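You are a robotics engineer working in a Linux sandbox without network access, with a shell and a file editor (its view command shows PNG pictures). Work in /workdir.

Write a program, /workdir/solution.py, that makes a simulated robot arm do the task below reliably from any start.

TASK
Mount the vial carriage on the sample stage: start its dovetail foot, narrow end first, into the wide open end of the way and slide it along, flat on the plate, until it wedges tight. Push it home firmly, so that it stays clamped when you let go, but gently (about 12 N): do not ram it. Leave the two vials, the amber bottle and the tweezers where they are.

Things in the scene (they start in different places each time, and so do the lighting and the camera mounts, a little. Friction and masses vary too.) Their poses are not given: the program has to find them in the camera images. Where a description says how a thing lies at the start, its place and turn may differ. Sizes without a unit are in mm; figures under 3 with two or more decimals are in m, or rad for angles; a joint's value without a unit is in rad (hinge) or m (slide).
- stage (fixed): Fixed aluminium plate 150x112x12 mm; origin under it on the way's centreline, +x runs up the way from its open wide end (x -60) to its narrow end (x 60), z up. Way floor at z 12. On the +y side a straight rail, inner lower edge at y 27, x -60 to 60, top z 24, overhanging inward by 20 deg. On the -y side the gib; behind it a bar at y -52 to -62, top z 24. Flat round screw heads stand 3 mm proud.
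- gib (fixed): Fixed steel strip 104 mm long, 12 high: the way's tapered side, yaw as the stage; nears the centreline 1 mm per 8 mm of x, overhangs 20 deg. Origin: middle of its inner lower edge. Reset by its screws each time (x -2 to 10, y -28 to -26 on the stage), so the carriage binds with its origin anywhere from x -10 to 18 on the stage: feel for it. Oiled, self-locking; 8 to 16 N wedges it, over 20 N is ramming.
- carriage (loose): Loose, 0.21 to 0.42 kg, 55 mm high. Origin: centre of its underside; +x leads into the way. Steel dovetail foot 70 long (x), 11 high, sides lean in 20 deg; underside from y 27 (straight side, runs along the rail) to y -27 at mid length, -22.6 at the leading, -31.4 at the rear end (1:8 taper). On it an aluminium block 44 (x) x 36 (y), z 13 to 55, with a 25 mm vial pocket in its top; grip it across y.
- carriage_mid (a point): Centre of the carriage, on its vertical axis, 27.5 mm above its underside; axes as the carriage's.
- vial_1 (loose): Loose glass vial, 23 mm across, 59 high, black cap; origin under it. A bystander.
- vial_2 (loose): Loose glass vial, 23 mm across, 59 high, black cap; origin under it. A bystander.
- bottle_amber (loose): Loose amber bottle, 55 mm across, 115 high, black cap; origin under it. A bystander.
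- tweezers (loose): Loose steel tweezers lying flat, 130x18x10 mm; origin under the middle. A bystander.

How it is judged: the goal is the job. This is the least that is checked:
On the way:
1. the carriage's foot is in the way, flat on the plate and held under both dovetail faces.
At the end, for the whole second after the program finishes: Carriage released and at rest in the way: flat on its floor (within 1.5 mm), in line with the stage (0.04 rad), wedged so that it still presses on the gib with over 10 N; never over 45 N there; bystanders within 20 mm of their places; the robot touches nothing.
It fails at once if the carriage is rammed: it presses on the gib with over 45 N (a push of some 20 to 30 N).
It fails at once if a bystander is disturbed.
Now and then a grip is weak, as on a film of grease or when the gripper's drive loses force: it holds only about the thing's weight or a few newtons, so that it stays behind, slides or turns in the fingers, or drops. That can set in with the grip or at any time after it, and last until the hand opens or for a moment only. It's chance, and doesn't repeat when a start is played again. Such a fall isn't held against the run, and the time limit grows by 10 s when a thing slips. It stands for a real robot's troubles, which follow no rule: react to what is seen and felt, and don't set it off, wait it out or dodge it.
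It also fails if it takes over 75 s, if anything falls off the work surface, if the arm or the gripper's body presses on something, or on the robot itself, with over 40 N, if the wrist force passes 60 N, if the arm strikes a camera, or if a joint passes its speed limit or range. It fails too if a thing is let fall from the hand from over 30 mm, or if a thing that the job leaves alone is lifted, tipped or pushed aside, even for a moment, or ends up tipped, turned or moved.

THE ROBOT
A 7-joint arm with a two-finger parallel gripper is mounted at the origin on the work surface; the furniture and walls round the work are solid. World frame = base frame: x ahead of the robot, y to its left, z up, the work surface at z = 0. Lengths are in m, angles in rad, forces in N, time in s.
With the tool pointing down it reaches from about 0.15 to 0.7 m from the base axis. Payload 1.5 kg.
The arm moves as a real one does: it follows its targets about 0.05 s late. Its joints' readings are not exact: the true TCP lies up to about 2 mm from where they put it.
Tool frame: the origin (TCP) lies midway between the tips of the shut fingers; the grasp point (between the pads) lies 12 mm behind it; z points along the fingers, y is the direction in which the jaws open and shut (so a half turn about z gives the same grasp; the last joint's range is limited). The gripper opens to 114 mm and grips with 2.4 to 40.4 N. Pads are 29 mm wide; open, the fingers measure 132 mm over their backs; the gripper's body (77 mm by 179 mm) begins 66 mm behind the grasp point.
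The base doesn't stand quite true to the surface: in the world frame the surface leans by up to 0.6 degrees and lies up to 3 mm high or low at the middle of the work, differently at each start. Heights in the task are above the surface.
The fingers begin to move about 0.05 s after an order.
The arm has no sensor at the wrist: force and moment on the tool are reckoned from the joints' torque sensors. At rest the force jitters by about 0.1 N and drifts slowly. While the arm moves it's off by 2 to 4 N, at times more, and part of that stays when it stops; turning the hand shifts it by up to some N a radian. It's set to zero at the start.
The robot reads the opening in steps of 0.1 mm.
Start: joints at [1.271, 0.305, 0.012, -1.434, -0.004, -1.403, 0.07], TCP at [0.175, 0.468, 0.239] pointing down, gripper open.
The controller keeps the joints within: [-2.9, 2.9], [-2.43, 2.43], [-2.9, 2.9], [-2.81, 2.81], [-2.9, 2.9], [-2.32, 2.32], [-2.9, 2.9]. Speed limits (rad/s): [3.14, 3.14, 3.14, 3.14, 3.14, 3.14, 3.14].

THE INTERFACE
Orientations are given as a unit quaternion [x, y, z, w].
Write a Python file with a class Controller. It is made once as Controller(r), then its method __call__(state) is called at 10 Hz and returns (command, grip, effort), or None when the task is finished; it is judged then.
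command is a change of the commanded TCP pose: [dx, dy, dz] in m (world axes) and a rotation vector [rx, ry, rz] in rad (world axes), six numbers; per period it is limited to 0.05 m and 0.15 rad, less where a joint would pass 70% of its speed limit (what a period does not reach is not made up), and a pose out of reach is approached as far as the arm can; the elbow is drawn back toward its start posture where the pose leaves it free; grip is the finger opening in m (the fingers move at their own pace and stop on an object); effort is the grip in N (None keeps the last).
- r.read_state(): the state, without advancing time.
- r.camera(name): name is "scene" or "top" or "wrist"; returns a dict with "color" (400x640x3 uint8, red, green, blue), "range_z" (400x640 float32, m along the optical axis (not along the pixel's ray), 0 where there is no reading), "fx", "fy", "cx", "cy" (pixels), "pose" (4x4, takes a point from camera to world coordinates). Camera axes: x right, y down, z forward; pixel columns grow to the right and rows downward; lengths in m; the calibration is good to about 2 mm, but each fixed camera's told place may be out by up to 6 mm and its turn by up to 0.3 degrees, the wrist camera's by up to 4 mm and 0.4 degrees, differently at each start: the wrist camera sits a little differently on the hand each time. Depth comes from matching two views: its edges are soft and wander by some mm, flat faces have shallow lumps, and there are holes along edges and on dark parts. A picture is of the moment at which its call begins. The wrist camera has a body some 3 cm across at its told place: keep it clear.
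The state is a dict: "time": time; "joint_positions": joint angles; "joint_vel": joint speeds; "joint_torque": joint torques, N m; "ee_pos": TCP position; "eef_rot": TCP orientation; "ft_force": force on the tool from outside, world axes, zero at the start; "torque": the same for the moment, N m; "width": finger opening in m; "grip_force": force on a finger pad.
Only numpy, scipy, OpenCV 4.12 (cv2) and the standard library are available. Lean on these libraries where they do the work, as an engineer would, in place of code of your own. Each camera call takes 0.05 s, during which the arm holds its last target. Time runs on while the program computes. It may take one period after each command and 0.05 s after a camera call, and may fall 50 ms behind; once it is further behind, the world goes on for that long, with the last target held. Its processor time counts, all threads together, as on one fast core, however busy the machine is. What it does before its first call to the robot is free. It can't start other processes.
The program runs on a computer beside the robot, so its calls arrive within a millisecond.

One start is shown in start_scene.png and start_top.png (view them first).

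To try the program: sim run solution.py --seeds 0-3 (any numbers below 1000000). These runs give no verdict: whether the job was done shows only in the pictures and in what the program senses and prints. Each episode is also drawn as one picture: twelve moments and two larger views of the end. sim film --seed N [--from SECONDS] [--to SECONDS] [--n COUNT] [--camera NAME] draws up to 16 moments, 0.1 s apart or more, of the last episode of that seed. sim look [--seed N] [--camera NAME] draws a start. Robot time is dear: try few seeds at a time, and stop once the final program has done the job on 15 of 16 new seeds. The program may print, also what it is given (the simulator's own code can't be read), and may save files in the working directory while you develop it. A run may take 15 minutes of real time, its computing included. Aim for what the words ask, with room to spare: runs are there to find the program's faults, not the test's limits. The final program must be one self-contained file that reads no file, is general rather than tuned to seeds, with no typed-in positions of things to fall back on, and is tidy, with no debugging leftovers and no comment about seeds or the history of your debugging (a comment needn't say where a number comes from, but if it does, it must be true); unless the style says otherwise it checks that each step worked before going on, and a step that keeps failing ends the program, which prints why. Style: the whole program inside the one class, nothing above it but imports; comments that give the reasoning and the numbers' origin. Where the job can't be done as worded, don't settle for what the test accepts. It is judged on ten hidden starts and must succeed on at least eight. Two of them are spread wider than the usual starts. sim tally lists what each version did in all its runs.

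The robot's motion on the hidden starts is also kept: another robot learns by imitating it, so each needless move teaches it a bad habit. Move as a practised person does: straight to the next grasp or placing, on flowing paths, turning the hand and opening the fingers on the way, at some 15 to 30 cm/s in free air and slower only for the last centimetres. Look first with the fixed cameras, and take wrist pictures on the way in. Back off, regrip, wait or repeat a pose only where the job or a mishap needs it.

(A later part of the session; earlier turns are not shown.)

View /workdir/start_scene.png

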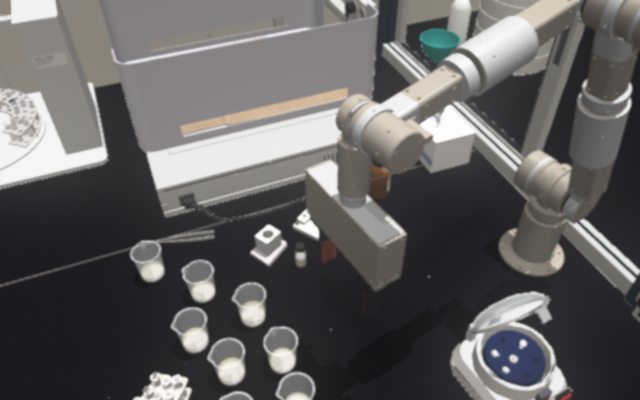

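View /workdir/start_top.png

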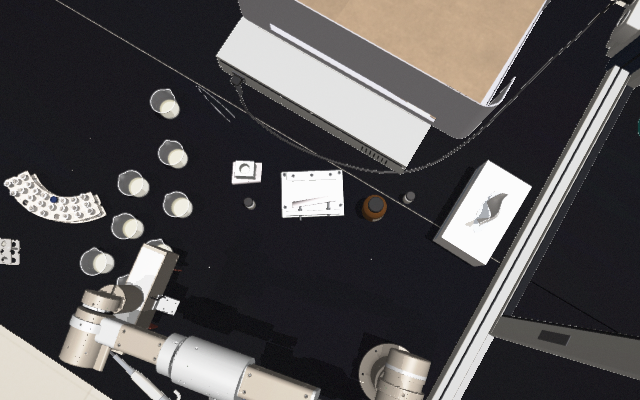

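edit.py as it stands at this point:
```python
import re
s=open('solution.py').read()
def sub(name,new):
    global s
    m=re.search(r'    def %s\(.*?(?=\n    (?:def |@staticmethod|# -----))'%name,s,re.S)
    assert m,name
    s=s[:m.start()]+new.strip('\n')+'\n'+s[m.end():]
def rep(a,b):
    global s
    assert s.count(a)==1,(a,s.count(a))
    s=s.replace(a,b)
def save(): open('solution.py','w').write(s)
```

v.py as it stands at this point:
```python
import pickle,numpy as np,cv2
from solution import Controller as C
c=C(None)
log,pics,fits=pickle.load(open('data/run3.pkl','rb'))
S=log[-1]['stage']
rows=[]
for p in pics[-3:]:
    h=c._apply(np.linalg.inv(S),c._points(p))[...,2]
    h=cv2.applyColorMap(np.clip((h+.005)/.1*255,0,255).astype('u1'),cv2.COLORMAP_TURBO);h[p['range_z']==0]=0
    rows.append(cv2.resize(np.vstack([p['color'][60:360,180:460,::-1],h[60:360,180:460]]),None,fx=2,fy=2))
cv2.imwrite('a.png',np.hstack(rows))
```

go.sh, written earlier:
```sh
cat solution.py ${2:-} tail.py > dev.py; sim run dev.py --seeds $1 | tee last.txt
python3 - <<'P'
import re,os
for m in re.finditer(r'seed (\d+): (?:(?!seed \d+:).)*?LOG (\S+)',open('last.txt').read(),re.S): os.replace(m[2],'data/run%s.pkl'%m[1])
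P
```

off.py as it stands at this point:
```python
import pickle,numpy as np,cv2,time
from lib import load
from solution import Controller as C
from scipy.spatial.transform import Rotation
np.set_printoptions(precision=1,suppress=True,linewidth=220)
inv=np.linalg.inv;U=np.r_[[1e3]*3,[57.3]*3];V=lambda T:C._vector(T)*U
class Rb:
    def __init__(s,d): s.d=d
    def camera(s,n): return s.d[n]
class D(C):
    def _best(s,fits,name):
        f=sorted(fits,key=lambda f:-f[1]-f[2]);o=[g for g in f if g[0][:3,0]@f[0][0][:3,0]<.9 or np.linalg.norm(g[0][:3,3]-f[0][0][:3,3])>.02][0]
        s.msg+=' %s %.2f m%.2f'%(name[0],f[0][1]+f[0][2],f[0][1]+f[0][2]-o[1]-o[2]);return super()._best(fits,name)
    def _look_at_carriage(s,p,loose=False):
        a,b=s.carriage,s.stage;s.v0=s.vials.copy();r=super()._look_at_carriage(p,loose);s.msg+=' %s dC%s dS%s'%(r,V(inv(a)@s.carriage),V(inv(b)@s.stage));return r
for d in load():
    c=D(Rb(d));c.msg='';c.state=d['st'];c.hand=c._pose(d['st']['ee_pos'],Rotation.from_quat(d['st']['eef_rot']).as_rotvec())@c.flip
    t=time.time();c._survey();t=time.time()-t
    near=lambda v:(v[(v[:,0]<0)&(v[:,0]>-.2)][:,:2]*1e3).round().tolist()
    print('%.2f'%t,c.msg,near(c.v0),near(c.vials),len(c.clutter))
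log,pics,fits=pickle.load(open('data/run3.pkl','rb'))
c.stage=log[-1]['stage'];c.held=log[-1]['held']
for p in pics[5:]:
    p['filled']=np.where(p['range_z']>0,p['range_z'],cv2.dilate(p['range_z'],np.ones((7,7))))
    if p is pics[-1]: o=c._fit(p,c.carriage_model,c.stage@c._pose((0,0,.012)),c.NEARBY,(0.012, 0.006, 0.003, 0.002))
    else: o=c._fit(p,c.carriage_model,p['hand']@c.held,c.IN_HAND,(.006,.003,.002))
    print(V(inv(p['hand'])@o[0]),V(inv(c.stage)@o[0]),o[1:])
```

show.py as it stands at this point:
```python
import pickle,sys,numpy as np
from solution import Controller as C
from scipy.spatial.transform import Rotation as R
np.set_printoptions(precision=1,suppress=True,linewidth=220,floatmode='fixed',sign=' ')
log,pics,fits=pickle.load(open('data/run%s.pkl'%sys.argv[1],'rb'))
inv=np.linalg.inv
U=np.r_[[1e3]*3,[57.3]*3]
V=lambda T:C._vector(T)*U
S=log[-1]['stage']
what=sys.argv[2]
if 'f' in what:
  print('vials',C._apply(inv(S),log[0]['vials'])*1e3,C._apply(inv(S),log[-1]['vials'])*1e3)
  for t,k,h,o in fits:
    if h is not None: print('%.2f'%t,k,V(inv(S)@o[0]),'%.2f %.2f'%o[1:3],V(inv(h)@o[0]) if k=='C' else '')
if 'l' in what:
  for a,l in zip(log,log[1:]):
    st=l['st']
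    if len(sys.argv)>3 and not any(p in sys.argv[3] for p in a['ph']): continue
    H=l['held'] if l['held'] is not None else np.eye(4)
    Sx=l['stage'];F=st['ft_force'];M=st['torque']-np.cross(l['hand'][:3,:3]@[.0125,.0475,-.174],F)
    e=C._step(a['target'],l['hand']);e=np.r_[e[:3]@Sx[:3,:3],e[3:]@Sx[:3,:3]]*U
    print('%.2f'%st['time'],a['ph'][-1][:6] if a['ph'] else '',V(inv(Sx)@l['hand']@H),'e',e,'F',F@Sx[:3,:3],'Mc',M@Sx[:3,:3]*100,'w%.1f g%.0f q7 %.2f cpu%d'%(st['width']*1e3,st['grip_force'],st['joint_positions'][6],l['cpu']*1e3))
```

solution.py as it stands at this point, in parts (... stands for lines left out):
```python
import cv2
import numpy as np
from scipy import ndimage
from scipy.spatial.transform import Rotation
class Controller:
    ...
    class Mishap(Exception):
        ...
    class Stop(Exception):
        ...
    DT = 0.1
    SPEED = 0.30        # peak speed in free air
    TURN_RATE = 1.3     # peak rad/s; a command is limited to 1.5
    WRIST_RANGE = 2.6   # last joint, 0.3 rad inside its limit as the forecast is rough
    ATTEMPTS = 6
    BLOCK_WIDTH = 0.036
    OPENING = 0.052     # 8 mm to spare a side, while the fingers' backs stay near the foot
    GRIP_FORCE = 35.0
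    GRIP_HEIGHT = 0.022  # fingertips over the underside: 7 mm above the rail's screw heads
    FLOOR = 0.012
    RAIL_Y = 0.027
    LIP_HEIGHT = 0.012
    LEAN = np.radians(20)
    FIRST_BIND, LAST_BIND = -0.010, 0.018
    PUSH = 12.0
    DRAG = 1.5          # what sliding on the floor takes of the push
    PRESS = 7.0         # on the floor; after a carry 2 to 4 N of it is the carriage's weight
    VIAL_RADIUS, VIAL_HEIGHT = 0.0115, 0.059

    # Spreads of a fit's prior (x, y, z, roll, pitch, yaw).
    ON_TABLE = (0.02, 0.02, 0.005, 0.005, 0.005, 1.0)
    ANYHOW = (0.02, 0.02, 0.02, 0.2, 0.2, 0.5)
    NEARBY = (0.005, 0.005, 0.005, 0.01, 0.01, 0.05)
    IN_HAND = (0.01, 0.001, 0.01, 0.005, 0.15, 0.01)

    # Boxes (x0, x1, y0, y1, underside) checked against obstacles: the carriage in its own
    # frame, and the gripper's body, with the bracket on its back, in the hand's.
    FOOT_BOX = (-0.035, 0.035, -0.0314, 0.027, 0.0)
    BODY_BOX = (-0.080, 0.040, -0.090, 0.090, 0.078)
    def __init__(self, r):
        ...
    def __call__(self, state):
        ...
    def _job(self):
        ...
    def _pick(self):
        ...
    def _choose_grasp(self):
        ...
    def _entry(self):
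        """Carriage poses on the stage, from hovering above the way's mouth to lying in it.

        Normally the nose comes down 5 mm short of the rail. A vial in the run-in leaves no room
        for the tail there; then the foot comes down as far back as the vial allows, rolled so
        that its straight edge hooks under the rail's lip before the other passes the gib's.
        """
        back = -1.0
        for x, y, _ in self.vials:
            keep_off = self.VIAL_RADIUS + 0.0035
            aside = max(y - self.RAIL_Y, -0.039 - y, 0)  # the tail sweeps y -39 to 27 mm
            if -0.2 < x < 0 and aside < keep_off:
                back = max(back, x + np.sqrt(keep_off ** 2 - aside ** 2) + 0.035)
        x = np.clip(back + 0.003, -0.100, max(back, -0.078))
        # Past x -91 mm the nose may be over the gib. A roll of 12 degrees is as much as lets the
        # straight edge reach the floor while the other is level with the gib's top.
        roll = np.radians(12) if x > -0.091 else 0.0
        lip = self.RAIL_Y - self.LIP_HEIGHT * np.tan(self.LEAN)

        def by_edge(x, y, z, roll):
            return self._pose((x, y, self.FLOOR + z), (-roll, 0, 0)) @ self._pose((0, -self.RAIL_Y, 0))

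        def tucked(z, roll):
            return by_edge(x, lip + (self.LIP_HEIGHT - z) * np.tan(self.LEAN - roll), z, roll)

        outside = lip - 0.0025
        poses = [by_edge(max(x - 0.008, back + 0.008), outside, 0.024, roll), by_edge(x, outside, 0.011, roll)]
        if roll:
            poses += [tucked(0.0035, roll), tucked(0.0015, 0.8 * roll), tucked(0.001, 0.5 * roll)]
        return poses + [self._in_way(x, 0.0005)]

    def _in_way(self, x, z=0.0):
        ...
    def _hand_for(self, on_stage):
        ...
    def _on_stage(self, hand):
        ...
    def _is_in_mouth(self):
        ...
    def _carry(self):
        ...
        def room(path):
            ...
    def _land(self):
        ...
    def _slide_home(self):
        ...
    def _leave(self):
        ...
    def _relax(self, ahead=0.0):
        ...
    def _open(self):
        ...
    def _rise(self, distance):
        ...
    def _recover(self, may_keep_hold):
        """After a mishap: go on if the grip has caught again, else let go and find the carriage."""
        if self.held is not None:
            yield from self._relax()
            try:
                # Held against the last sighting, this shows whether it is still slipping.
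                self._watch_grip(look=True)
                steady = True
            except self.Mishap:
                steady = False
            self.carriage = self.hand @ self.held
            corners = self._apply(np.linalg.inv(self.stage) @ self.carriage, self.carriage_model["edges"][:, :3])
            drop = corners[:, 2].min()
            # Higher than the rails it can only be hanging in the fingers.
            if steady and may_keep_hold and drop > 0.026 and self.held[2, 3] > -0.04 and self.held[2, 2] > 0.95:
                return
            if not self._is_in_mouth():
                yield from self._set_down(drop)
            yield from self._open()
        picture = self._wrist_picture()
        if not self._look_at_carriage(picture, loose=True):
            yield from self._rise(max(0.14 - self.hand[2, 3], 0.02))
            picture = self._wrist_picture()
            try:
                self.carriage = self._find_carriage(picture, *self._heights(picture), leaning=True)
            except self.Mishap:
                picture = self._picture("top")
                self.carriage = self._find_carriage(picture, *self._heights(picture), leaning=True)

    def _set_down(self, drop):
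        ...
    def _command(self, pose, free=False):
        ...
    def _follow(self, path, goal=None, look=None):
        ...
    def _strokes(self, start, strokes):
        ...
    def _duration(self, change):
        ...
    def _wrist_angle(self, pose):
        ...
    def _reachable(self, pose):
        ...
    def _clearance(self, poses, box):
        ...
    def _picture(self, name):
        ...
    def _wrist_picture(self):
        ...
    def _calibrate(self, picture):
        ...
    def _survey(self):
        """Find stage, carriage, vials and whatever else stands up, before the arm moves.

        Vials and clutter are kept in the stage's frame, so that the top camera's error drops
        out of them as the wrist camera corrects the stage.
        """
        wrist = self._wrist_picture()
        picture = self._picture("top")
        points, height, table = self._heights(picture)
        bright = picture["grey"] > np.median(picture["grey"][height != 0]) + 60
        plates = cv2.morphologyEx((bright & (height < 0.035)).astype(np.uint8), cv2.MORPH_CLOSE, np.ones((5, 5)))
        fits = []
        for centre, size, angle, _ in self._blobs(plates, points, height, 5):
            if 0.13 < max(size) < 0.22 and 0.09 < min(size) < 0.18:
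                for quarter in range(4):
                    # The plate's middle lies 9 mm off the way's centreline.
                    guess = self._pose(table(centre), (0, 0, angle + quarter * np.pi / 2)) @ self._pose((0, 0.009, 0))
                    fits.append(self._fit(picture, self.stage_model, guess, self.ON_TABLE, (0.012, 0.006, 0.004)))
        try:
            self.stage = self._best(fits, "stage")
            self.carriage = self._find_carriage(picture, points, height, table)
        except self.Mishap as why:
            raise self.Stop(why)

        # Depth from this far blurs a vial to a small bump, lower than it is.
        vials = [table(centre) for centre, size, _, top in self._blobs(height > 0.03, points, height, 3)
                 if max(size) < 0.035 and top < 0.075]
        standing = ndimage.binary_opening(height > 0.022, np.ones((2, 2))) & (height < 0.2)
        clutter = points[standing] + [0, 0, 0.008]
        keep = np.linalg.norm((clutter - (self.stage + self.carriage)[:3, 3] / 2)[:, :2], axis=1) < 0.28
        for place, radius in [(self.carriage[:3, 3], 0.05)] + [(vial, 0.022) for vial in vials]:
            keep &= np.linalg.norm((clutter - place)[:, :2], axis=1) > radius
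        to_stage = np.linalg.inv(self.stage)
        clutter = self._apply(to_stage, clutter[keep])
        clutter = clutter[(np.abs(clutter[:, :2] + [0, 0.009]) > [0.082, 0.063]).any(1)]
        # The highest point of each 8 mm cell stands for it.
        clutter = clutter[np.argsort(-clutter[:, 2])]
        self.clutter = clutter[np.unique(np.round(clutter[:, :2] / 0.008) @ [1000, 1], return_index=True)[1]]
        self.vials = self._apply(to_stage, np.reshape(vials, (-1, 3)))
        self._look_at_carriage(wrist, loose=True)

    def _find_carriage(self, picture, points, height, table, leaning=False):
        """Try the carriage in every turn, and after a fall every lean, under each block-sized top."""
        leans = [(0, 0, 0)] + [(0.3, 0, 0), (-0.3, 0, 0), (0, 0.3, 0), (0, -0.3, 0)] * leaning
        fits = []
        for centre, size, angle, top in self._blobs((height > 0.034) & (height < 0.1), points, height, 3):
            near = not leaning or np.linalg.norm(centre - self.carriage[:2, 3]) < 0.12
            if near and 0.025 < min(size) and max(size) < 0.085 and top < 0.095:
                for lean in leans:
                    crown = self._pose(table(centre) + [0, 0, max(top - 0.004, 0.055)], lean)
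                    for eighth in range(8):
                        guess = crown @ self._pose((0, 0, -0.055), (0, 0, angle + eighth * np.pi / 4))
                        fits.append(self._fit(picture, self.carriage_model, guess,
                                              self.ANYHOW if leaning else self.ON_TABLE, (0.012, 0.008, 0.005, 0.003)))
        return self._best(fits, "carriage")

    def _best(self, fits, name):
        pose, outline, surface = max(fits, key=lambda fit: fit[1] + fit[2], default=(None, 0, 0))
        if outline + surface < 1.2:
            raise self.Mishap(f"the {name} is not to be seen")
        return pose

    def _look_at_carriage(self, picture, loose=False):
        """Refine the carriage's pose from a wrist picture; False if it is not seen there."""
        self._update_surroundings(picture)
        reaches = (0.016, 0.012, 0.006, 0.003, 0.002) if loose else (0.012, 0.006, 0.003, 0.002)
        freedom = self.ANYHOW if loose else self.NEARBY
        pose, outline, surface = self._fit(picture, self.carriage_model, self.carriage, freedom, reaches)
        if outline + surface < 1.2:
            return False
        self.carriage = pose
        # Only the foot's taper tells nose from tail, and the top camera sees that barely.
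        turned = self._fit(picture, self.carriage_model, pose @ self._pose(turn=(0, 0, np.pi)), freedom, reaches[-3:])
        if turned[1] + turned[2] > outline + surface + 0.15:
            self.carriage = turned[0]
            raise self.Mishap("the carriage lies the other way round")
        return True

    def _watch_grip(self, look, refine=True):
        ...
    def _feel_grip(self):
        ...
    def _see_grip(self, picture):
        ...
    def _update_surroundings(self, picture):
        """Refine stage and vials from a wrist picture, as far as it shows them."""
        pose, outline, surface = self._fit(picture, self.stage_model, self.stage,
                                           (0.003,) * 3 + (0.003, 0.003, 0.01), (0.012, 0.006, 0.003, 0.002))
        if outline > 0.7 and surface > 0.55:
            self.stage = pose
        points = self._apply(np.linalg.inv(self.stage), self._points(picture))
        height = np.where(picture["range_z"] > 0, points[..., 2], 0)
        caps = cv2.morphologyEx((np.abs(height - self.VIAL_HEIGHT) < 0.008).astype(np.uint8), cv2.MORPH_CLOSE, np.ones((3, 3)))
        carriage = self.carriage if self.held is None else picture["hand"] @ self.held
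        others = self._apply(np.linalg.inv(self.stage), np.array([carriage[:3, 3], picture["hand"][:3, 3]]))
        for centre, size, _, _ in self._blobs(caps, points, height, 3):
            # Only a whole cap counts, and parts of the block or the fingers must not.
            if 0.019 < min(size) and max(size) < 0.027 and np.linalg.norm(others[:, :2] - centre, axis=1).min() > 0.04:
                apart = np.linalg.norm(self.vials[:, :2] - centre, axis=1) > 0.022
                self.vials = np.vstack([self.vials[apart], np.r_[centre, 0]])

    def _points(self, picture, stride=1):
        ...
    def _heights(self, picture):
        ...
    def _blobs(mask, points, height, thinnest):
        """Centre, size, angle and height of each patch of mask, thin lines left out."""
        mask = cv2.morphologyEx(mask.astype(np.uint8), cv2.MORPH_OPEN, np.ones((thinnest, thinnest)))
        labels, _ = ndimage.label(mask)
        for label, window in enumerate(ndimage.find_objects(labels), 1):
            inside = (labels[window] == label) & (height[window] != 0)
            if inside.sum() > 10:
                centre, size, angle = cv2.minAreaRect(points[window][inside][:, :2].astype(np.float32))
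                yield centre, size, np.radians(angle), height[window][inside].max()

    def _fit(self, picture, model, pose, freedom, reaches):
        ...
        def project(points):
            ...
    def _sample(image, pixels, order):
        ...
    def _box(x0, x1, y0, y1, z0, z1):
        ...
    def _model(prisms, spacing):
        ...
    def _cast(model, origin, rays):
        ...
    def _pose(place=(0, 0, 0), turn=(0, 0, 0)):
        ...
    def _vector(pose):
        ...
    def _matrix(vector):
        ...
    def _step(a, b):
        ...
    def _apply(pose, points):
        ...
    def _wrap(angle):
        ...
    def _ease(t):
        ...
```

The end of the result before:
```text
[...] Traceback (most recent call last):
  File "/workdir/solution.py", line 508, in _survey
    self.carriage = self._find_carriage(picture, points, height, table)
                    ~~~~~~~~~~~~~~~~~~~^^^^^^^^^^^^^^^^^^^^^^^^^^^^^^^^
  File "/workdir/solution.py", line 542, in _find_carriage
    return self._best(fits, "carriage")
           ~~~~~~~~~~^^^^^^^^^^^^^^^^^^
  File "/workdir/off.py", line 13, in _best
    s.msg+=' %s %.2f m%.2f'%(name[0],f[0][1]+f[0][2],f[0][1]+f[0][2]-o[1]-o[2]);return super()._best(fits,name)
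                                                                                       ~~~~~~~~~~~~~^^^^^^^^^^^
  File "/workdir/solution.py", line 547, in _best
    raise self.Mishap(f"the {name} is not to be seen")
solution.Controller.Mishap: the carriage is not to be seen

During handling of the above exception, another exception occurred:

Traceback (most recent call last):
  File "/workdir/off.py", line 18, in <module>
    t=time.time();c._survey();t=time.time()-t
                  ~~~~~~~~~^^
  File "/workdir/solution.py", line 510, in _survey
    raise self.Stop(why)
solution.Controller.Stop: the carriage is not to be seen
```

```bash
cd /workdir; cat > e2.py <<'E'
from edit import *
rep("[0, 0, max(top - 0.004, 0.055)]","[0, 0, max(top - 0.004, 0.055) if leaning else 0.055]")
rep("(0.003,) * 3 + (0.003, 0.003, 0.01), (0.012, 0.006, 0.003, 0.002))","(0.005,) * 3 + (0.003, 0.003, 0.01), (0.018, 0.009, 0.004, 0.002))")
rep("(0.016, 0.012, 0.006, 0.003, 0.002) if loose else (0.012, 0.006, 0.003, 0.002)","(0.02, 0.014, 0.008, 0.004, 0.003, 0.002)")
rep("        freedom = self.ANYHOW if loose else self.NEARBY\n","")
rep("picture, loose=False):","picture, freedom=NEARBY):")
rep("wrist, loose=True","wrist")
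rep("picture, loose=True","picture, self.ANYHOW")
rep("NEARBY = (0.005, 0.005, 0.005,","NEARBY = (0.01, 0.01, 0.01,")
save()
E
python3 e2.py; sed -i 's/loose=False/loose=C.NEARBY/' off.py; python3 off.py
```

```text
0.15  s 1.74 m0.12 c 1.74 m0.18 True dC[-3.8  0.9  5.4 -0.  -0.2 -0.3] dS[-2.1 -3.5  4.7  0.1  0.   0. ] [[-167.0, -59.0]] [[-167.0, -59.0]] 447
0.14  s 1.80 m0.14 c 1.75 m0.18 True dC[ 7.6 -5.1 -1.7 -0.   0.2  1. ] dS[ 5.7 -6.3 -1.2 -0.1  0.4  0.2] [[-140.0, -59.0]] [[-139.0, -58.0]] 587
0.14  s 1.78 m0.16 c 1.72 m0.13 True dC[-7.2  5.3 -1.2  0.1 -0.3  1.1] dS[ 4.1 -5.9 -2.5 -0.2 -0.   0.2] [[-122.0, -32.0]] [[-122.0, -32.0]] 692
0.15  s 1.77 m0.11 c 1.79 m0.18 True dC[ 0.4  9.5  2.7  0.5 -0.4 -0.4] dS[ 9.  -1.2  2.2 -0.2  0.1  0.4] [[-165.0, -28.0]] [[-165.0, -28.0]] 489
0.14  s 1.76 m0.11 c 1.77 m0.15 True dC[-1.3 -3.5  3.3 -0.2 -0.2  0.9] dS[ 3.4 -0.3 -1.9 -0.   0.1  0.1] [[-163.0, -75.0]] [[-167.0, -72.0]] 522
0.16  s 1.78 m0.10 c 1.69 m0.20 True dC[-3.1 -0.9 -0.4 -0.6  0.2 -0.5] dS[ 0.8 -2.6 -3.3 -0.1  0.1  0.3] [] [] 494
0.14  s 1.78 m0.12 c 1.73 m0.17 True dC[ 3.8 -0.4  4.4 -0.2  0.2  1. ] dS[ 3.5  3.5  5.  -0.3 -0.1  0.4] [[-100.0, -102.0]] [[-100.0, -102.0]] 392
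0.16  s 1.80 m0.16 c 1.44 m0.21 True dC[ 4.  -4.   0.1  0.3  0.1  0.1] dS[ 2.6 -3.  -1.9 -0.1  0.3  0.3] [[-153.0, -104.0]] [[-154.0, -102.0]] 397
0.14  s 1.78 m0.11 c 1.71 m0.24 True dC[ 3.1  6.   6.4  0.3 -0.4 -0.9] dS[ 5.5 -2.   3.5 -0.2  0.1  0.2] [[-177.0, -96.0]] [[-177.0, -96.0]] 549
0.15  s 1.81 m0.11 c 1.76 m0.14 True dC[-1.3 -3.8  5.4  0.3 -0.3  1.1] dS[-0.4 -2.4  2.9 -0.1  0.   0.3] [[-146.0, 2.0]] [[-146.0, 2.0]] 517
0.18  s 1.76 m0.13 c 1.58 m0.09 True dC[ 4.   5.8 -0.2 -0.  -0.4  0.1] dS[ 1.3  7.3  1.5  0.1 -0.1  0.2] [[-116.0, -77.0]] [[-116.0, -77.0]] 538
0.14  s 1.76 m0.15 c 1.76 m0.13 True dC[-8.3 -8.3  6.9 -0.5  0.1 -0.3] dS[ 5.3 -9.   5.2 -0.1  0.1  0.4] [[-129.0, 86.0]] [[-129.0, 86.0]] 316
0.14  s 1.81 m0.14 c 1.71 m0.09 True dC[-1.1 -9.1  3.4 -0.6 -0.5 -0.2] dS[ 8.7 -2.   5.   0.  -0.   0.4] [[-188.0, 12.0]] [[-188.0, 12.0]] 309
0.14  s 1.76 m0.11 c 1.57 m0.17 True dC[ 3.5 -7.3  3.  -0.3 -0.1  0.2] dS[ 4.4 -5.3  2.  -0.1  0.1  0.2] [] [] 426
0.14  s 1.81 m0.12 c 1.65 m0.09 True dC[-5.4 -7.1  0.6 -0.2 -0.2  0.2] dS[ 9.5 -1.9 -1.2  0.  -0.1  0.2] [] [] 719
0.14  s 1.77 m0.11 c 1.80 m0.17 True dC[ 5.  -5.9  0.3  0.1 -0.1  0.9] dS[ 7.6 -0.1 -3.  -0.1 -0.  -0.2] [[-152.0, -117.0]] [[-153.0, -118.0]] 710
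0.14  s 1.78 m0.13 c 1.70 m0.08 True dC[-0.5 -0.1  5.3 -0.2 -0.3 -0.1] dS[-0.9  0.9  2.4  0.  -0.1  0.1] [[-158.0, 3.0]] [[-157.0, 2.0]] 530
0.14  s 1.78 m0.14 c 1.67 m0.15 True dC[-4.8 -3.5 -0.6 -0.1 -0.1 -0. ] dS[ 5.8  3.4  1.3 -0.1  0.1 -0.1] [[-143.0, -48.0]] [[-141.0, -49.0]] 509
0.14  s 1.81 m0.09 c 1.80 m0.14 True dC[-3.2  9.8  8.2 -0.4  0.2 -0.1] dS[ 8.5 -4.7  9.4  0.   0.1  0.1] [[-115.0, -81.0]] [[-115.0, -81.0]] 531
0.14  s 1.79 m0.11 c 1.78 m0.23 True dC[ -4.6 -12.2   6.8  -0.1  -0.3   0.5] dS[11.6 -3.8  5.5  0.1  0.1 -0.2] [[-184.0, -105.0]] [[-184.0, -106.0]] 645
0.16  s 1.75 m0.10 c 1.78 m0.23 True dC[ 0.  -3.8  1.8  0.4 -0.2  0.3] dS[-3.4  0.1 -1.3  0.  -0.1  0.2] [[-186.0, -26.0]] [[-186.0, -26.0]] 514
Traceback (most recent call last):
  File "/workdir/solution.py", line 508, in _survey
    self.carriage = self._find_carriage(picture, points, height, table)
                    ~~~~~~~~~~~~~~~~~~~^^^^^^^^^^^^^^^^^^^^^^^^^^^^^^^^
  File "/workdir/solution.py", line 542, in _find_carriage
    return self._best(fits, "carriage")
           ~~~~~~~~~~^^^^^^^^^^^^^^^^^^
  File "/workdir/off.py", line 13, in _best
    s.msg+=' %s %.2f m%.2f'%(name[0],f[0][1]+f[0][2],f[0][1]+f[0][2]-o[1]-o[2]);return super()._best(fits,name)
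                                                                                       ~~~~~~~~~~~~~^^^^^^^^^^^
  File "/workdir/solution.py", line 547, in _best
    raise self.Mishap(f"the {name} is not to be seen")
solution.Controller.Mishap: the carriage is not to be seen

During handling of the above exception, another exception occurred:

Traceback (most recent call last):
  File "/workdir/off.py", line 18, in <module>
    t=time.time();c._survey();t=time.time()-t
                  ~~~~~~~~~^^
  File "/workdir/solution.py", line 510, in _survey
    raise self.Stop(why)
solution.Controller.Stop: the carriage is not to be seen
```

```bash
cd /workdir; cat > v.py <<'E'
exec(open('off.py').read().split('for d in load')[0])
class D(C):
    def _best(s,fits,name):
        f=sorted(fits,key=lambda f:-f[1]-f[2])
        if name=='carriage':
            for g in f[:4]: print(V(g[0]),np.array(g[1:])*100)
        return f[0][0]
L=load();ims=[]
for i in (7,13,21):
    d=L[i];c=D(Rb(d));c.state=d['st'];c.hand=c._pose(d['st']['ee_pos'],Rotation.from_quat(d['st']['eef_rot']).as_rotvec())@c.flip
    try:c._survey()
    except Exception as e: print(e)
    p=c._picture('top');P,h,t=c._heights(p)
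    print([(np.array(b[0])*1e3,np.array(b[1])*1e3,b[3]) for b in c._blobs((h>.034)&(h<.1),P,h,3) if .3<b[0][0]<.55 and .2<b[0][1]<.48])
    hh=cv2.applyColorMap(np.clip((h+.01)/.08*255,0,255).astype('u1'),cv2.COLORMAP_TURBO);hh[h==0]=0
    ims.append(cv2.resize(np.vstack([p['color'][150:260,180:300,::-1],hh[150:260,180:300]]),None,fx=5,fy=5,interpolation=0))
cv2.imwrite('a.png',np.hstack(ims))
E
python3 v.py
```

View /workdir/a.png

```text
[ 427.5  414.1    4.8    0.    -0.  -109.6] [97.2 46.5]
[427.8 413.2   9.1  -0.    0.   72. ] [78.8 43.7]
[517.2 536.8  -2.6  -0.   -0.  144.9] [40.7 71.4]
[510.8 534.1   1.7   0.   -0.   55.5] [59.8 49.2]
[(array([421.7, 413.8]), array([51.1, 40.8]), np.float64(0.05335412353526456)), (array([376.6, 479.5]), array([11.8,  6.4]), np.float64(0.046827775945345394)), (array([333.6, 400.2]), array([16.4, 16.8]), np.float64(0.058196288038361965))]
[384.4 348.8  -0.6   0.    0.  -85.6] [99.2 57.5]
[384.2 350.2  -0.6   0.1  -0.  100.3] [87.5 52.6]
[332.7 644.1 -10.4   0.    0.  169.5] [43.5 76.3]
[337.  643.1  -9.7  -0.   -0.  -13.2] [35.6 72.5]
[(array([384.3, 343.2]), array([36.5, 55.4]), np.float64(0.06011694869938527)), (array([381.3, 424.9]), array([24.6, 19.4]), np.float64(0.06608470063595154))]
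[333.9 646.6  -6.   -0.   -0.   -5.2] [32.9 73.3]
[331.3 645.5  -2.6   0.    0.  175.4] [25.9 72.2]
[387.5 523.2   8.5   0.   -0.  178. ] [61.3 36.5]
[388.9 523.2   7.7  -0.    0.   -3.4] [49.2 33. ]
[(array([430.6, 359. ]), array([22.9, 30.9]), np.float64(0.05163504129087155)), (array([415.3, 337.3]), array([19.8, 33.2]), np.float64(0.055460363877225825)), (array([360.2, 385.8]), array([15. , 17.1]), np.float64(0.06402481199894339))]
```

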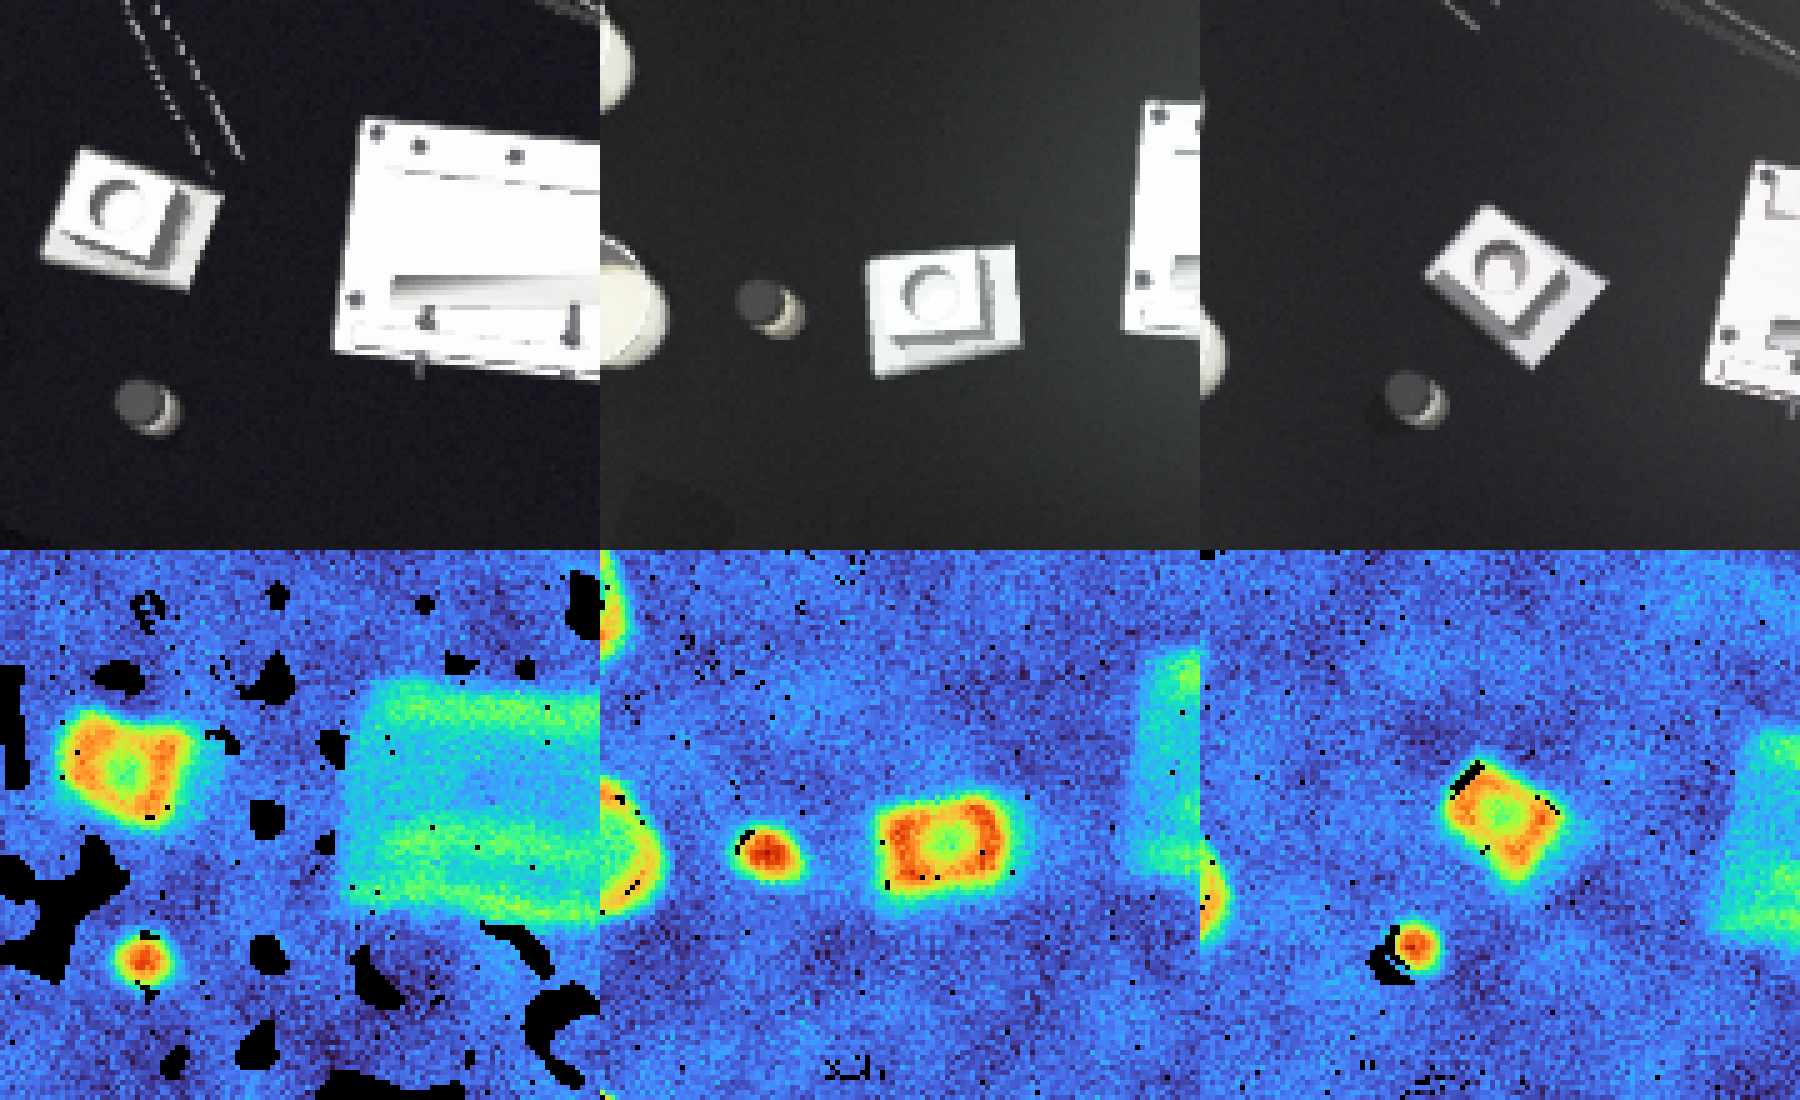

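```bash
cd /workdir; cat > e2.py <<'E'
from edit import *
rep('''        for centre, size, angle, top in self._blobs((height > 0.034) & (height < 0.1), points, height, 3):
''','''        # The cut lies under the pocket's floor and over the rails.
        for centre, size, angle, top in self._blobs((height > 0.029) & (height < 0.1), points, height, 3):
''')
rep('''        """Centre, size, angle and height of each patch of mask, thin lines left out."""
        mask = cv2.morphologyEx(mask.astype(np.uint8), cv2.MORPH_OPEN, np.ones((thinnest, thinnest)))
''','''        """Centre, size, angle and height of each patch of mask, gaps filled and thin lines left out."""
        mask = mask.astype(np.uint8)
        for operation in (cv2.MORPH_CLOSE, cv2.MORPH_OPEN):
            mask = cv2.morphologyEx(mask, operation, np.ones((thinnest, thinnest)))
''')
rep("        plates = cv2.morphologyEx((bright & (height < 0.035)).astype(np.uint8), cv2.MORPH_CLOSE, np.ones((5, 5)))\n","")
rep("self._blobs(plates, points","self._blobs(bright & (height < 0.035), points")
rep("        caps = cv2.morphologyEx((np.abs(height - self.VIAL_HEIGHT) < 0.008).astype(np.uint8), cv2.MORPH_CLOSE, np.ones((3, 3)))\n","")
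rep("self._blobs(caps, points","self._blobs(np.abs(height - self.VIAL_HEIGHT) < 0.008, points")
rep("if max(size) < 0.035 and top < 0.075]","if max(size) < 0.035 and top < 0.075 and np.linalg.norm(centre - self.carriage[:2, 3]) > 0.035]")
rep('''            self.stage = self._best(fits, "stage")''','''            # The plate's outline is the same both ways round; the rails' heights decide.
            self.stage = self._best(fits, "stage", by_outline=0.4)''')
rep('''        return self._best(fits, "carriage")''','''        # From afar depth blurs a thing this small, so its outline counts for more.
        return self._best(fits, "carriage", by_outline=0.5 if leaning else 0.75)''')
sub('_best','''
    def _best(self, fits, name, by_outline):
        scores = [by_outline * outline + (1 - by_outline) * surface for _, outline, surface in fits]
        if max(scores, default=0) < 0.62:
            raise self.Mishap(f"the {name} is not to be seen")
        return fits[np.argmax(scores)][0]
''')
save()
E
python3 e2.py; python3 - <<'E'
s=open('off.py').read()
s=s.replace("def _best(s,fits,name):","def _best(s,fits,name,by_outline):\n        sc=lambda f:f[1]*by_outline+f[2]*(1-by_outline)").replace("-f[1]-f[2]","-sc(f)").replace("f[0][1]+f[0][2],f[0][1]+f[0][2]-o[1]-o[2]","sc(f[0]),sc(f[0])-sc(o)").replace("_best(fits,name)","_best(fits,name,by_outline)")
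open('off.py','w').write(s)
E
python3 off.py
```

```text
0.18  s 0.86 m0.07 c 0.93 m0.14 True dC[-3.8  0.9  5.5 -0.  -0.2 -0.3] dS[-2.1 -3.5  4.7  0.1  0.   0. ] [[-167.0, -59.0]] [[-167.0, -59.0]] 460
0.17  s 0.89 m0.08 c 0.92 m0.14 True dC[ 7.6 -5.2 -1.7 -0.   0.2  1. ] dS[ 5.7 -6.3 -1.2 -0.1  0.4  0.2] [[-141.0, -59.0]] [[-139.0, -58.0]] 609
0.17  s 0.88 m0.10 c 0.92 m0.07 True dC[-7.2  5.3 -1.2  0.2 -0.3  1.1] dS[ 4.1 -5.9 -2.5 -0.2 -0.   0.2] [[-122.0, -32.0]] [[-122.0, -32.0]] 704
0.16  s 0.87 m0.07 c 0.93 m0.15 True dC[ 0.4  9.5  2.7  0.5 -0.4 -0.4] dS[ 9.  -1.2  2.2 -0.2  0.1  0.4] [[-165.0, -28.0]] [[-165.0, -28.0]] 511
0.19  s 0.86 m0.07 c 0.93 m0.11 True dC[-1.3 -3.5  3.3 -0.2 -0.2  0.9] dS[ 3.4 -0.3 -1.9 -0.   0.1  0.1] [[-163.0, -75.0]] [[-167.0, -72.0]] 539
0.18  s 0.87 m0.06 c 0.91 m0.16 True dC[-3.1 -0.9 -0.7 -0.6  0.2 -0.5] dS[ 0.8 -2.6 -3.3 -0.1  0.1  0.3] [] [] 507
0.19  s 0.87 m0.07 c 0.92 m0.11 True dC[ 3.8 -0.4  4.2 -0.2  0.2  0.9] dS[ 3.5  3.5  5.  -0.3 -0.1  0.4] [[-100.0, -102.0]] [[-100.0, -102.0]] 399
0.24  s 0.89 m0.10 c 0.85 m0.14 True dC[ 4.  -3.8  0.2  0.3  0.1  0.3] dS[ 2.6 -3.  -1.9 -0.1  0.3  0.3] [[-153.0, -104.0]] [[-154.0, -102.0]] 395
0.15  s 0.87 m0.07 c 0.91 m0.16 True dC[ 3.1  6.   6.5  0.3 -0.4 -0.9] dS[ 5.5 -2.   3.5 -0.2  0.1  0.2] [[-177.0, -96.0]] [[-177.0, -96.0]] 562
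0.19  s 0.89 m0.07 c 0.92 m0.10 True dC[-1.3 -3.8  5.4  0.3 -0.3  1.1] dS[-0.4 -2.4  2.9 -0.1  0.   0.3] [[-146.0, 2.0]] [[-146.0, 2.0]] 517
0.22  s 0.86 m0.08 c 0.88 m0.09 True dC[ 4.   5.8 -0.1 -0.  -0.4  0.1] dS[ 1.3  7.3  1.5  0.1 -0.1  0.2] [[-116.0, -77.0]] [[-116.0, -77.0]] 529
0.17  s 0.87 m0.09 c 0.93 m0.12 True dC[-8.3 -8.3  6.8 -0.5  0.1 -0.3] dS[ 5.3 -9.   5.2 -0.1  0.1  0.4] [[-129.0, 87.0]] [[-129.0, 87.0]] 315
0.15  s 0.89 m0.09 c 0.92 m0.10 True dC[-1.1 -9.1  3.4 -0.6 -0.5 -0.2] dS[ 8.7 -2.   5.   0.  -0.   0.4] [] [] 343
0.17  s 0.86 m0.07 c 0.89 m0.11 True dC[ 3.5 -7.3  3.  -0.3 -0.1  0.2] dS[ 4.4 -5.3  2.  -0.1  0.1  0.2] [] [] 448
0.15  s 0.89 m0.07 c 0.89 m0.07 True dC[-4.9 -7.1 -1.2 -0.3 -0.2  0.2] dS[ 9.5 -1.9 -1.2  0.  -0.1  0.2] [] [] 732
0.19  s 0.87 m0.07 c 0.93 m0.11 True dC[ 5.  -6.   0.3  0.1 -0.1  0.9] dS[ 7.6 -0.1 -3.  -0.1 -0.  -0.2] [[-151.0, -117.0]] [[-153.0, -118.0]] 710
0.19  s 0.87 m0.08 c 0.91 m0.05 True dC[-0.6 -0.1  4.9 -0.2 -0.4 -0.2] dS[-0.9  0.9  2.4  0.  -0.1  0.1] [[-158.0, 3.0]] [[-157.0, 2.0]] 558
0.17  s 0.88 m0.08 c 0.90 m0.10 True dC[-4.9 -3.4 -0.1 -0.1 -0.1 -0. ] dS[ 5.8  3.4  1.3 -0.1  0.1 -0.1] [[-143.0, -48.0]] [[-141.0, -49.0]] 532
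0.19  s 0.89 m0.05 c 0.94 m0.09 True dC[-3.2  9.8  8.2 -0.4  0.2 -0.1] dS[ 8.5 -4.7  9.4  0.   0.1  0.1] [[-115.0, -81.0]] [[-115.0, -81.0]] 531
0.19  s 0.88 m0.07 c 0.93 m0.16 True dC[ -4.6 -12.2   6.8  -0.1  -0.3   0.5] dS[11.6 -3.8  5.5  0.1  0.1 -0.2] [[-184.0, -105.0]] [[-184.0, -106.0]] 645
0.19  s 0.86 m0.06 c 0.93 m0.15 True dC[ 0.  -3.7  1.9  0.4 -0.2  0.3] dS[-3.4  0.1 -1.3  0.  -0.1  0.2] [[-186.0, -26.0]] [[-186.0, -26.0]] 535
0.14  s 0.85 m0.09 c 0.91 m0.16 True dC[-10.6   1.3  -3.7   0.2   0.3   1. ] dS[ 9.3 -3.7 -8.4 -0.2 -0.   0.2] [] [] 563
0.19  s 0.89 m0.11 c 0.87 m0.09 True dC[-1.5 -1.5  5.1  0.1 -0.3  0.4] dS[-0.8 -0.   0.2 -0.   0.   0.5] [] [] 709
0.16  s 0.89 m0.08 c 0.92 m0.11 True dC[-5.7  0.9 -2.9 -0.7 -0.5 -0.6] dS[-0.3 -3.9 -3.1  0.  -0.1  0.4] [[-156.0, -29.0]] [[-156.0, -29.0]] 457
0.17  s 0.86 m0.08 c 0.94 m0.13 True dC[-5.1 11.6  5.8  0.1  0.2 -0.6] dS[11.5  3.9  0.3 -0.   0.1 -0. ] [[-134.0, -6.0]] [[-136.0, -7.0]] 372
0.15  s 0.88 m0.05 c 0.93 m0.09 True dC[ 1.9  0.6 10.4 -0.4 -0.3 -0.3] dS[ 1.2  2.9  5.6 -0.   0.   0.2] [] [] 737
0.15  s 0.88 m0.09 c 0.91 m0.12 True dC[-0.3  8.2  2.7  0.4 -0.2  0.1] dS[ 7.4  0.8  5.  -0.   0.   0.4] [[-183.0, -6.0]] [[-183.0, -6.0]] 490
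0.14  s 0.87 m0.08 c 0.93 m0.10 True dC[-4.   4.6  6.7 -0.1 -0.5  0.5] dS[ 0.2 -3.9 -0.1  0.   0.1 -0.1] [[-159.0, -14.0]] [[-161.0, -16.0]] 415
0.17  s 0.88 m0.10 c 0.91 m0.16 True dC[-3.7 -9.7  2.7 -0.  -0.2 -0.8] dS[ 9.8  1.5  0.2 -0.   0.  -0.1] [[-115.0, 12.0]] [[-115.0, 12.0]] 351
0.21  s 0.88 m0.06 c 0.87 m0.07 True dC[-4.   0.5  7.9  0.3  0.2  0.3] dS[ 3.5  1.3  7.4 -0.  -0.1  0.1] [] [] 537
0.22  s 0.90 m0.09 c 0.93 m0.09 True dC[-3.2 10.  -0.1 -0.5  0.4  0.2] dS[ 5.9 -8.8  0.9  0.1  0.   0. ] [] [] 605
0.19  s 0.90 m0.08 c 0.92 m0.13 True dC[-0.2 -1.4 11.7  0.2 -0.2 -1.1] dS[-1.6  2.   7.1  0.  -0.   0.1] [[-10.0, 37.0]] [[-10.0, 37.0]] 545
0.15  s 0.87 m0.07 c 0.91 m0.05 True dC[-14.3  -5.5   2.2  -0.1  -0.1   0.9] dS[14.2 -3.  -1.1 -0.   0.2  0.2] [[-126.0, -18.0]] [[-127.0, -15.0]] 355
0.18  s 0.90 m0.13 c 0.93 m0.07 True dC[-2.7  6.3  3.4  0.2  0.1  0.2] dS[ 3.1 -2.5 -4.2 -0.1  0.1  0.3] [[-116.0, -41.0]] [[-116.0, -41.0]] 571
0.22  s 0.85 m0.09 c 0.89 m0.09 True dC[ 2.1  4.5  0.9  0.1 -0.1 -1. ] dS[ 2.7 -1.5 -0.8 -0.2  0.4  0.3] [[-176.0, -34.0]] [[-176.0, -33.0]] 547
0.22  s 0.88 m0.08 c 0.90 m0.23 True dC[-3.6  0.   5.2  0.2 -0.5  1.2] dS[-4.1  3.7 -0.4 -0.1  0.3  0.2] [[-122.0, -62.0]] [[-126.0, -64.0]] 296
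0.19  s 0.89 m0.09 c 0.89 m0.15 True dC[ 3.1 -0.2 -0.8  0.   0.2  0.2] dS[-1.4  2.9 -3.4 -0.1  0.   0.2] [[-180.0, -106.0]] [[-183.0, -106.0]] 644
0.14  s 0.89 m0.09 c 0.91 m0.12 True dC[ 5.6 -4.2 -3.9 -0.2 -0.6  0.4] dS[ 5.  -4.5 -5.5 -0.1 -0.2  0.1] [[-161.0, -40.0]] [[-161.0, -40.0]] 520
0.16  s 0.86 m0.08 c 0.88 m0.10 True dC[-7.8 -7.3 -3.7 -0.9 -0.2 -0. ] dS[ 5.6 -7.7 -2.4  0.  -0.1  0.2] [] [] 742
0.16  s 0.89 m0.11 c 0.91 m0.18 True dC[-4.6 -0.2  5.9  0.1 -0.3 -0.1] dS[ 2.2 -3.1  2.   0.   0.1  0.1] [[-155.0, -65.0]] [[-154.0, -65.0]] 399
[  0.5  -0.  -20.1  -0.   -0.   -0. ] [-157.3   53.3    1.2    0.2    0.5   84.6] (np.float64(0.9862059337812914), np.float64(0.9259872179025348))
[  0.5  -0.1 -20.1  -0.   -0.    0.1] [-155.    50.6   17.3   -0.     0.8   84.7] (np.float64(0.9868643461978499), np.float64(0.9320493092320348))
[  0.5  -0.  -20.1  -0.    0.2   0. ] [-156.4   52.9   40.1    0.5    0.4   80.8] (np.float64(0.9842683091928349), np.float64(0.9357800725637382))
[  0.6  -0.1 -20.1  -0.    0.    0.1] [-146.1   40.3   38.5    0.3    0.6   65.6] (np.float64(0.914309326656327), np.float64(0.9369335701214626))
[  0.6  -0.1 -20.2   0.1  -0.1  -0. ] [-132.8   23.6   37.5    0.2    0.6   44.3] (np.float64(0.9500207063364892), np.float64(0.9249723931537339))
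[  0.5  -0.1 -20.3  -0.    0.   -0. ] [-120.     7.6   37.     0.     0.7   22.7] (np.float64(0.9637739444830037), np.float64(0.934134820677853))
[  0.6  -0.1 -20.1  -0.   -0.2  -0. ] [-110.2   -4.4   37.1   -0.1    0.3    6.3] (np.float64(0.9813672251195538), np.float64(0.9282198620851267))
[  0.6  -0.1 -20.1  -0.   -0.2  -0. ] [-105.4   -8.1   37.2   -0.2    0.2    0. ] (np.float64(0.9785257464197746), np.float64(0.9301988605498963))
[  1.3   0.1 -20.   -0.1  -1.3  -0.1] [ 0.6  0.2 12.4  0.1  0.4  0.2] (np.float64(0.46428104276089394), np.float64(0.9423568942670557))
[-16.2  -0.6 -88.7   0.2  -0.4   0.3] [ 0.8  0.  12.1  0.1  0.1  0.5] (np.float64(0.6786456554876943), np.float64(0.9222333469859602))
```

```bash
cd /workdir; cat > e2.py <<'E'
from edit import *
rep("if max(size) < 0.035 and top < 0.075 and np","if max(size) < 0.04 and 0.04 < top < 0.075 and np")
rep("if -0.2 < x < 0 and aside","if -0.2 < x < -0.085 and aside")
save()
E
python3 e2.py; sed -i "s/'Mc',M@Sx\[:3,:3\]\*100,//" show.py; bash go.sh 0-2;  python3 show.py 0 fl
```

```text
seed 0: stopped at 13.62 s: the program stopped with an error, or used up its computing time (13.62 s, 0.17 s of it while the program computed)
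  peaks (forces smoothed over 0.04 s; joint_speed as a share of its limit): {'wrist_N': 12.0, 'joint_speed': 0.4}
  printed:
    Traceback (most recent call last):
      File "/workdir/dev.py", line 815, in __call__
        k="data/r_%d.pkl"%time.time_ns(); pickle.dump((s.log,s.pics,s.fits),open(k,'wb')); print("LOG",k)
                                          ~~~~~~~~~~~^^^^^^^^^^^^^^^^^^^^^^^^^^^^^^^^^^^^
    OSError: [Errno 27] File too large
    Wedged at x 0.9 mm with 12.1 N
seed 1: stopped at 12.27 s: the program stopped with an error, or used up its computing time (12.27 s, 0.17 s of it while the program computed)
  peaks (forces smoothed over 0.04 s; joint_speed as a share of its limit): {'wrist_N': 13.95, 'joint_speed': 0.4}
  printed:
    Traceback (most recent call last):
      File "/workdir/dev.py", line 815, in __call__
        k="data/r_%d.pkl"%time.time_ns(); pickle.dump((s.log,s.pics,s.fits),open(k,'wb')); print("LOG",k)
                                          ~~~~~~~~~~~^^^^^^^^^^^^^^^^^^^^^^^^^^^^^^^^^^^^
    OSError: [Errno 27] File too large
    Wedged at x -0.8 mm with 11.9 N
seed 2: stopped at 11.20 s: the program stopped with an error, or used up its computing time (11.2 s, 0.15 s of it while the program computed)
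  peaks (forces smoothed over 0.04 s; joint_speed as a share of its limit): {'wrist_N': 13.0, 'joint_speed': 0.39}
  printed:
    Traceback (most recent call last):
      File "/workdir/dev.py", line 815, in __call__
        k="data/r_%d.pkl"%time.time_ns(); pickle.dump((s.log,s.pics,s.fits),open(k,'wb')); print("LOG",k)
                                          ~~~~~~~~~~~^^^^^^^^^^^^^^^^^^^^^^^^^^^^^^^^^^^^
    OSError: [Errno 27] File too large
    Wedged at x -2.9 mm with 12.4 N
seed 0 drawn, picture: /workdir/pics/film_45_0.png
seed 1 drawn, picture: /workdir/pics/film_45_1.png
seed 2 drawn, picture: /workdir/pics/film_45_2.png
3 run
Traceback (most recent call last):
  File "/workdir/show.py", line 5, in <module>
    log,pics,fits=pickle.load(open('data/run%s.pkl'%sys.argv[1],'rb'))
                              ~~~~^^^^^^^^^^^^^^^^^^^^^^^^^^^^^^^^^^^
FileNotFoundError: [Errno 2] No such file or directory: 'data/run0.pkl'
```

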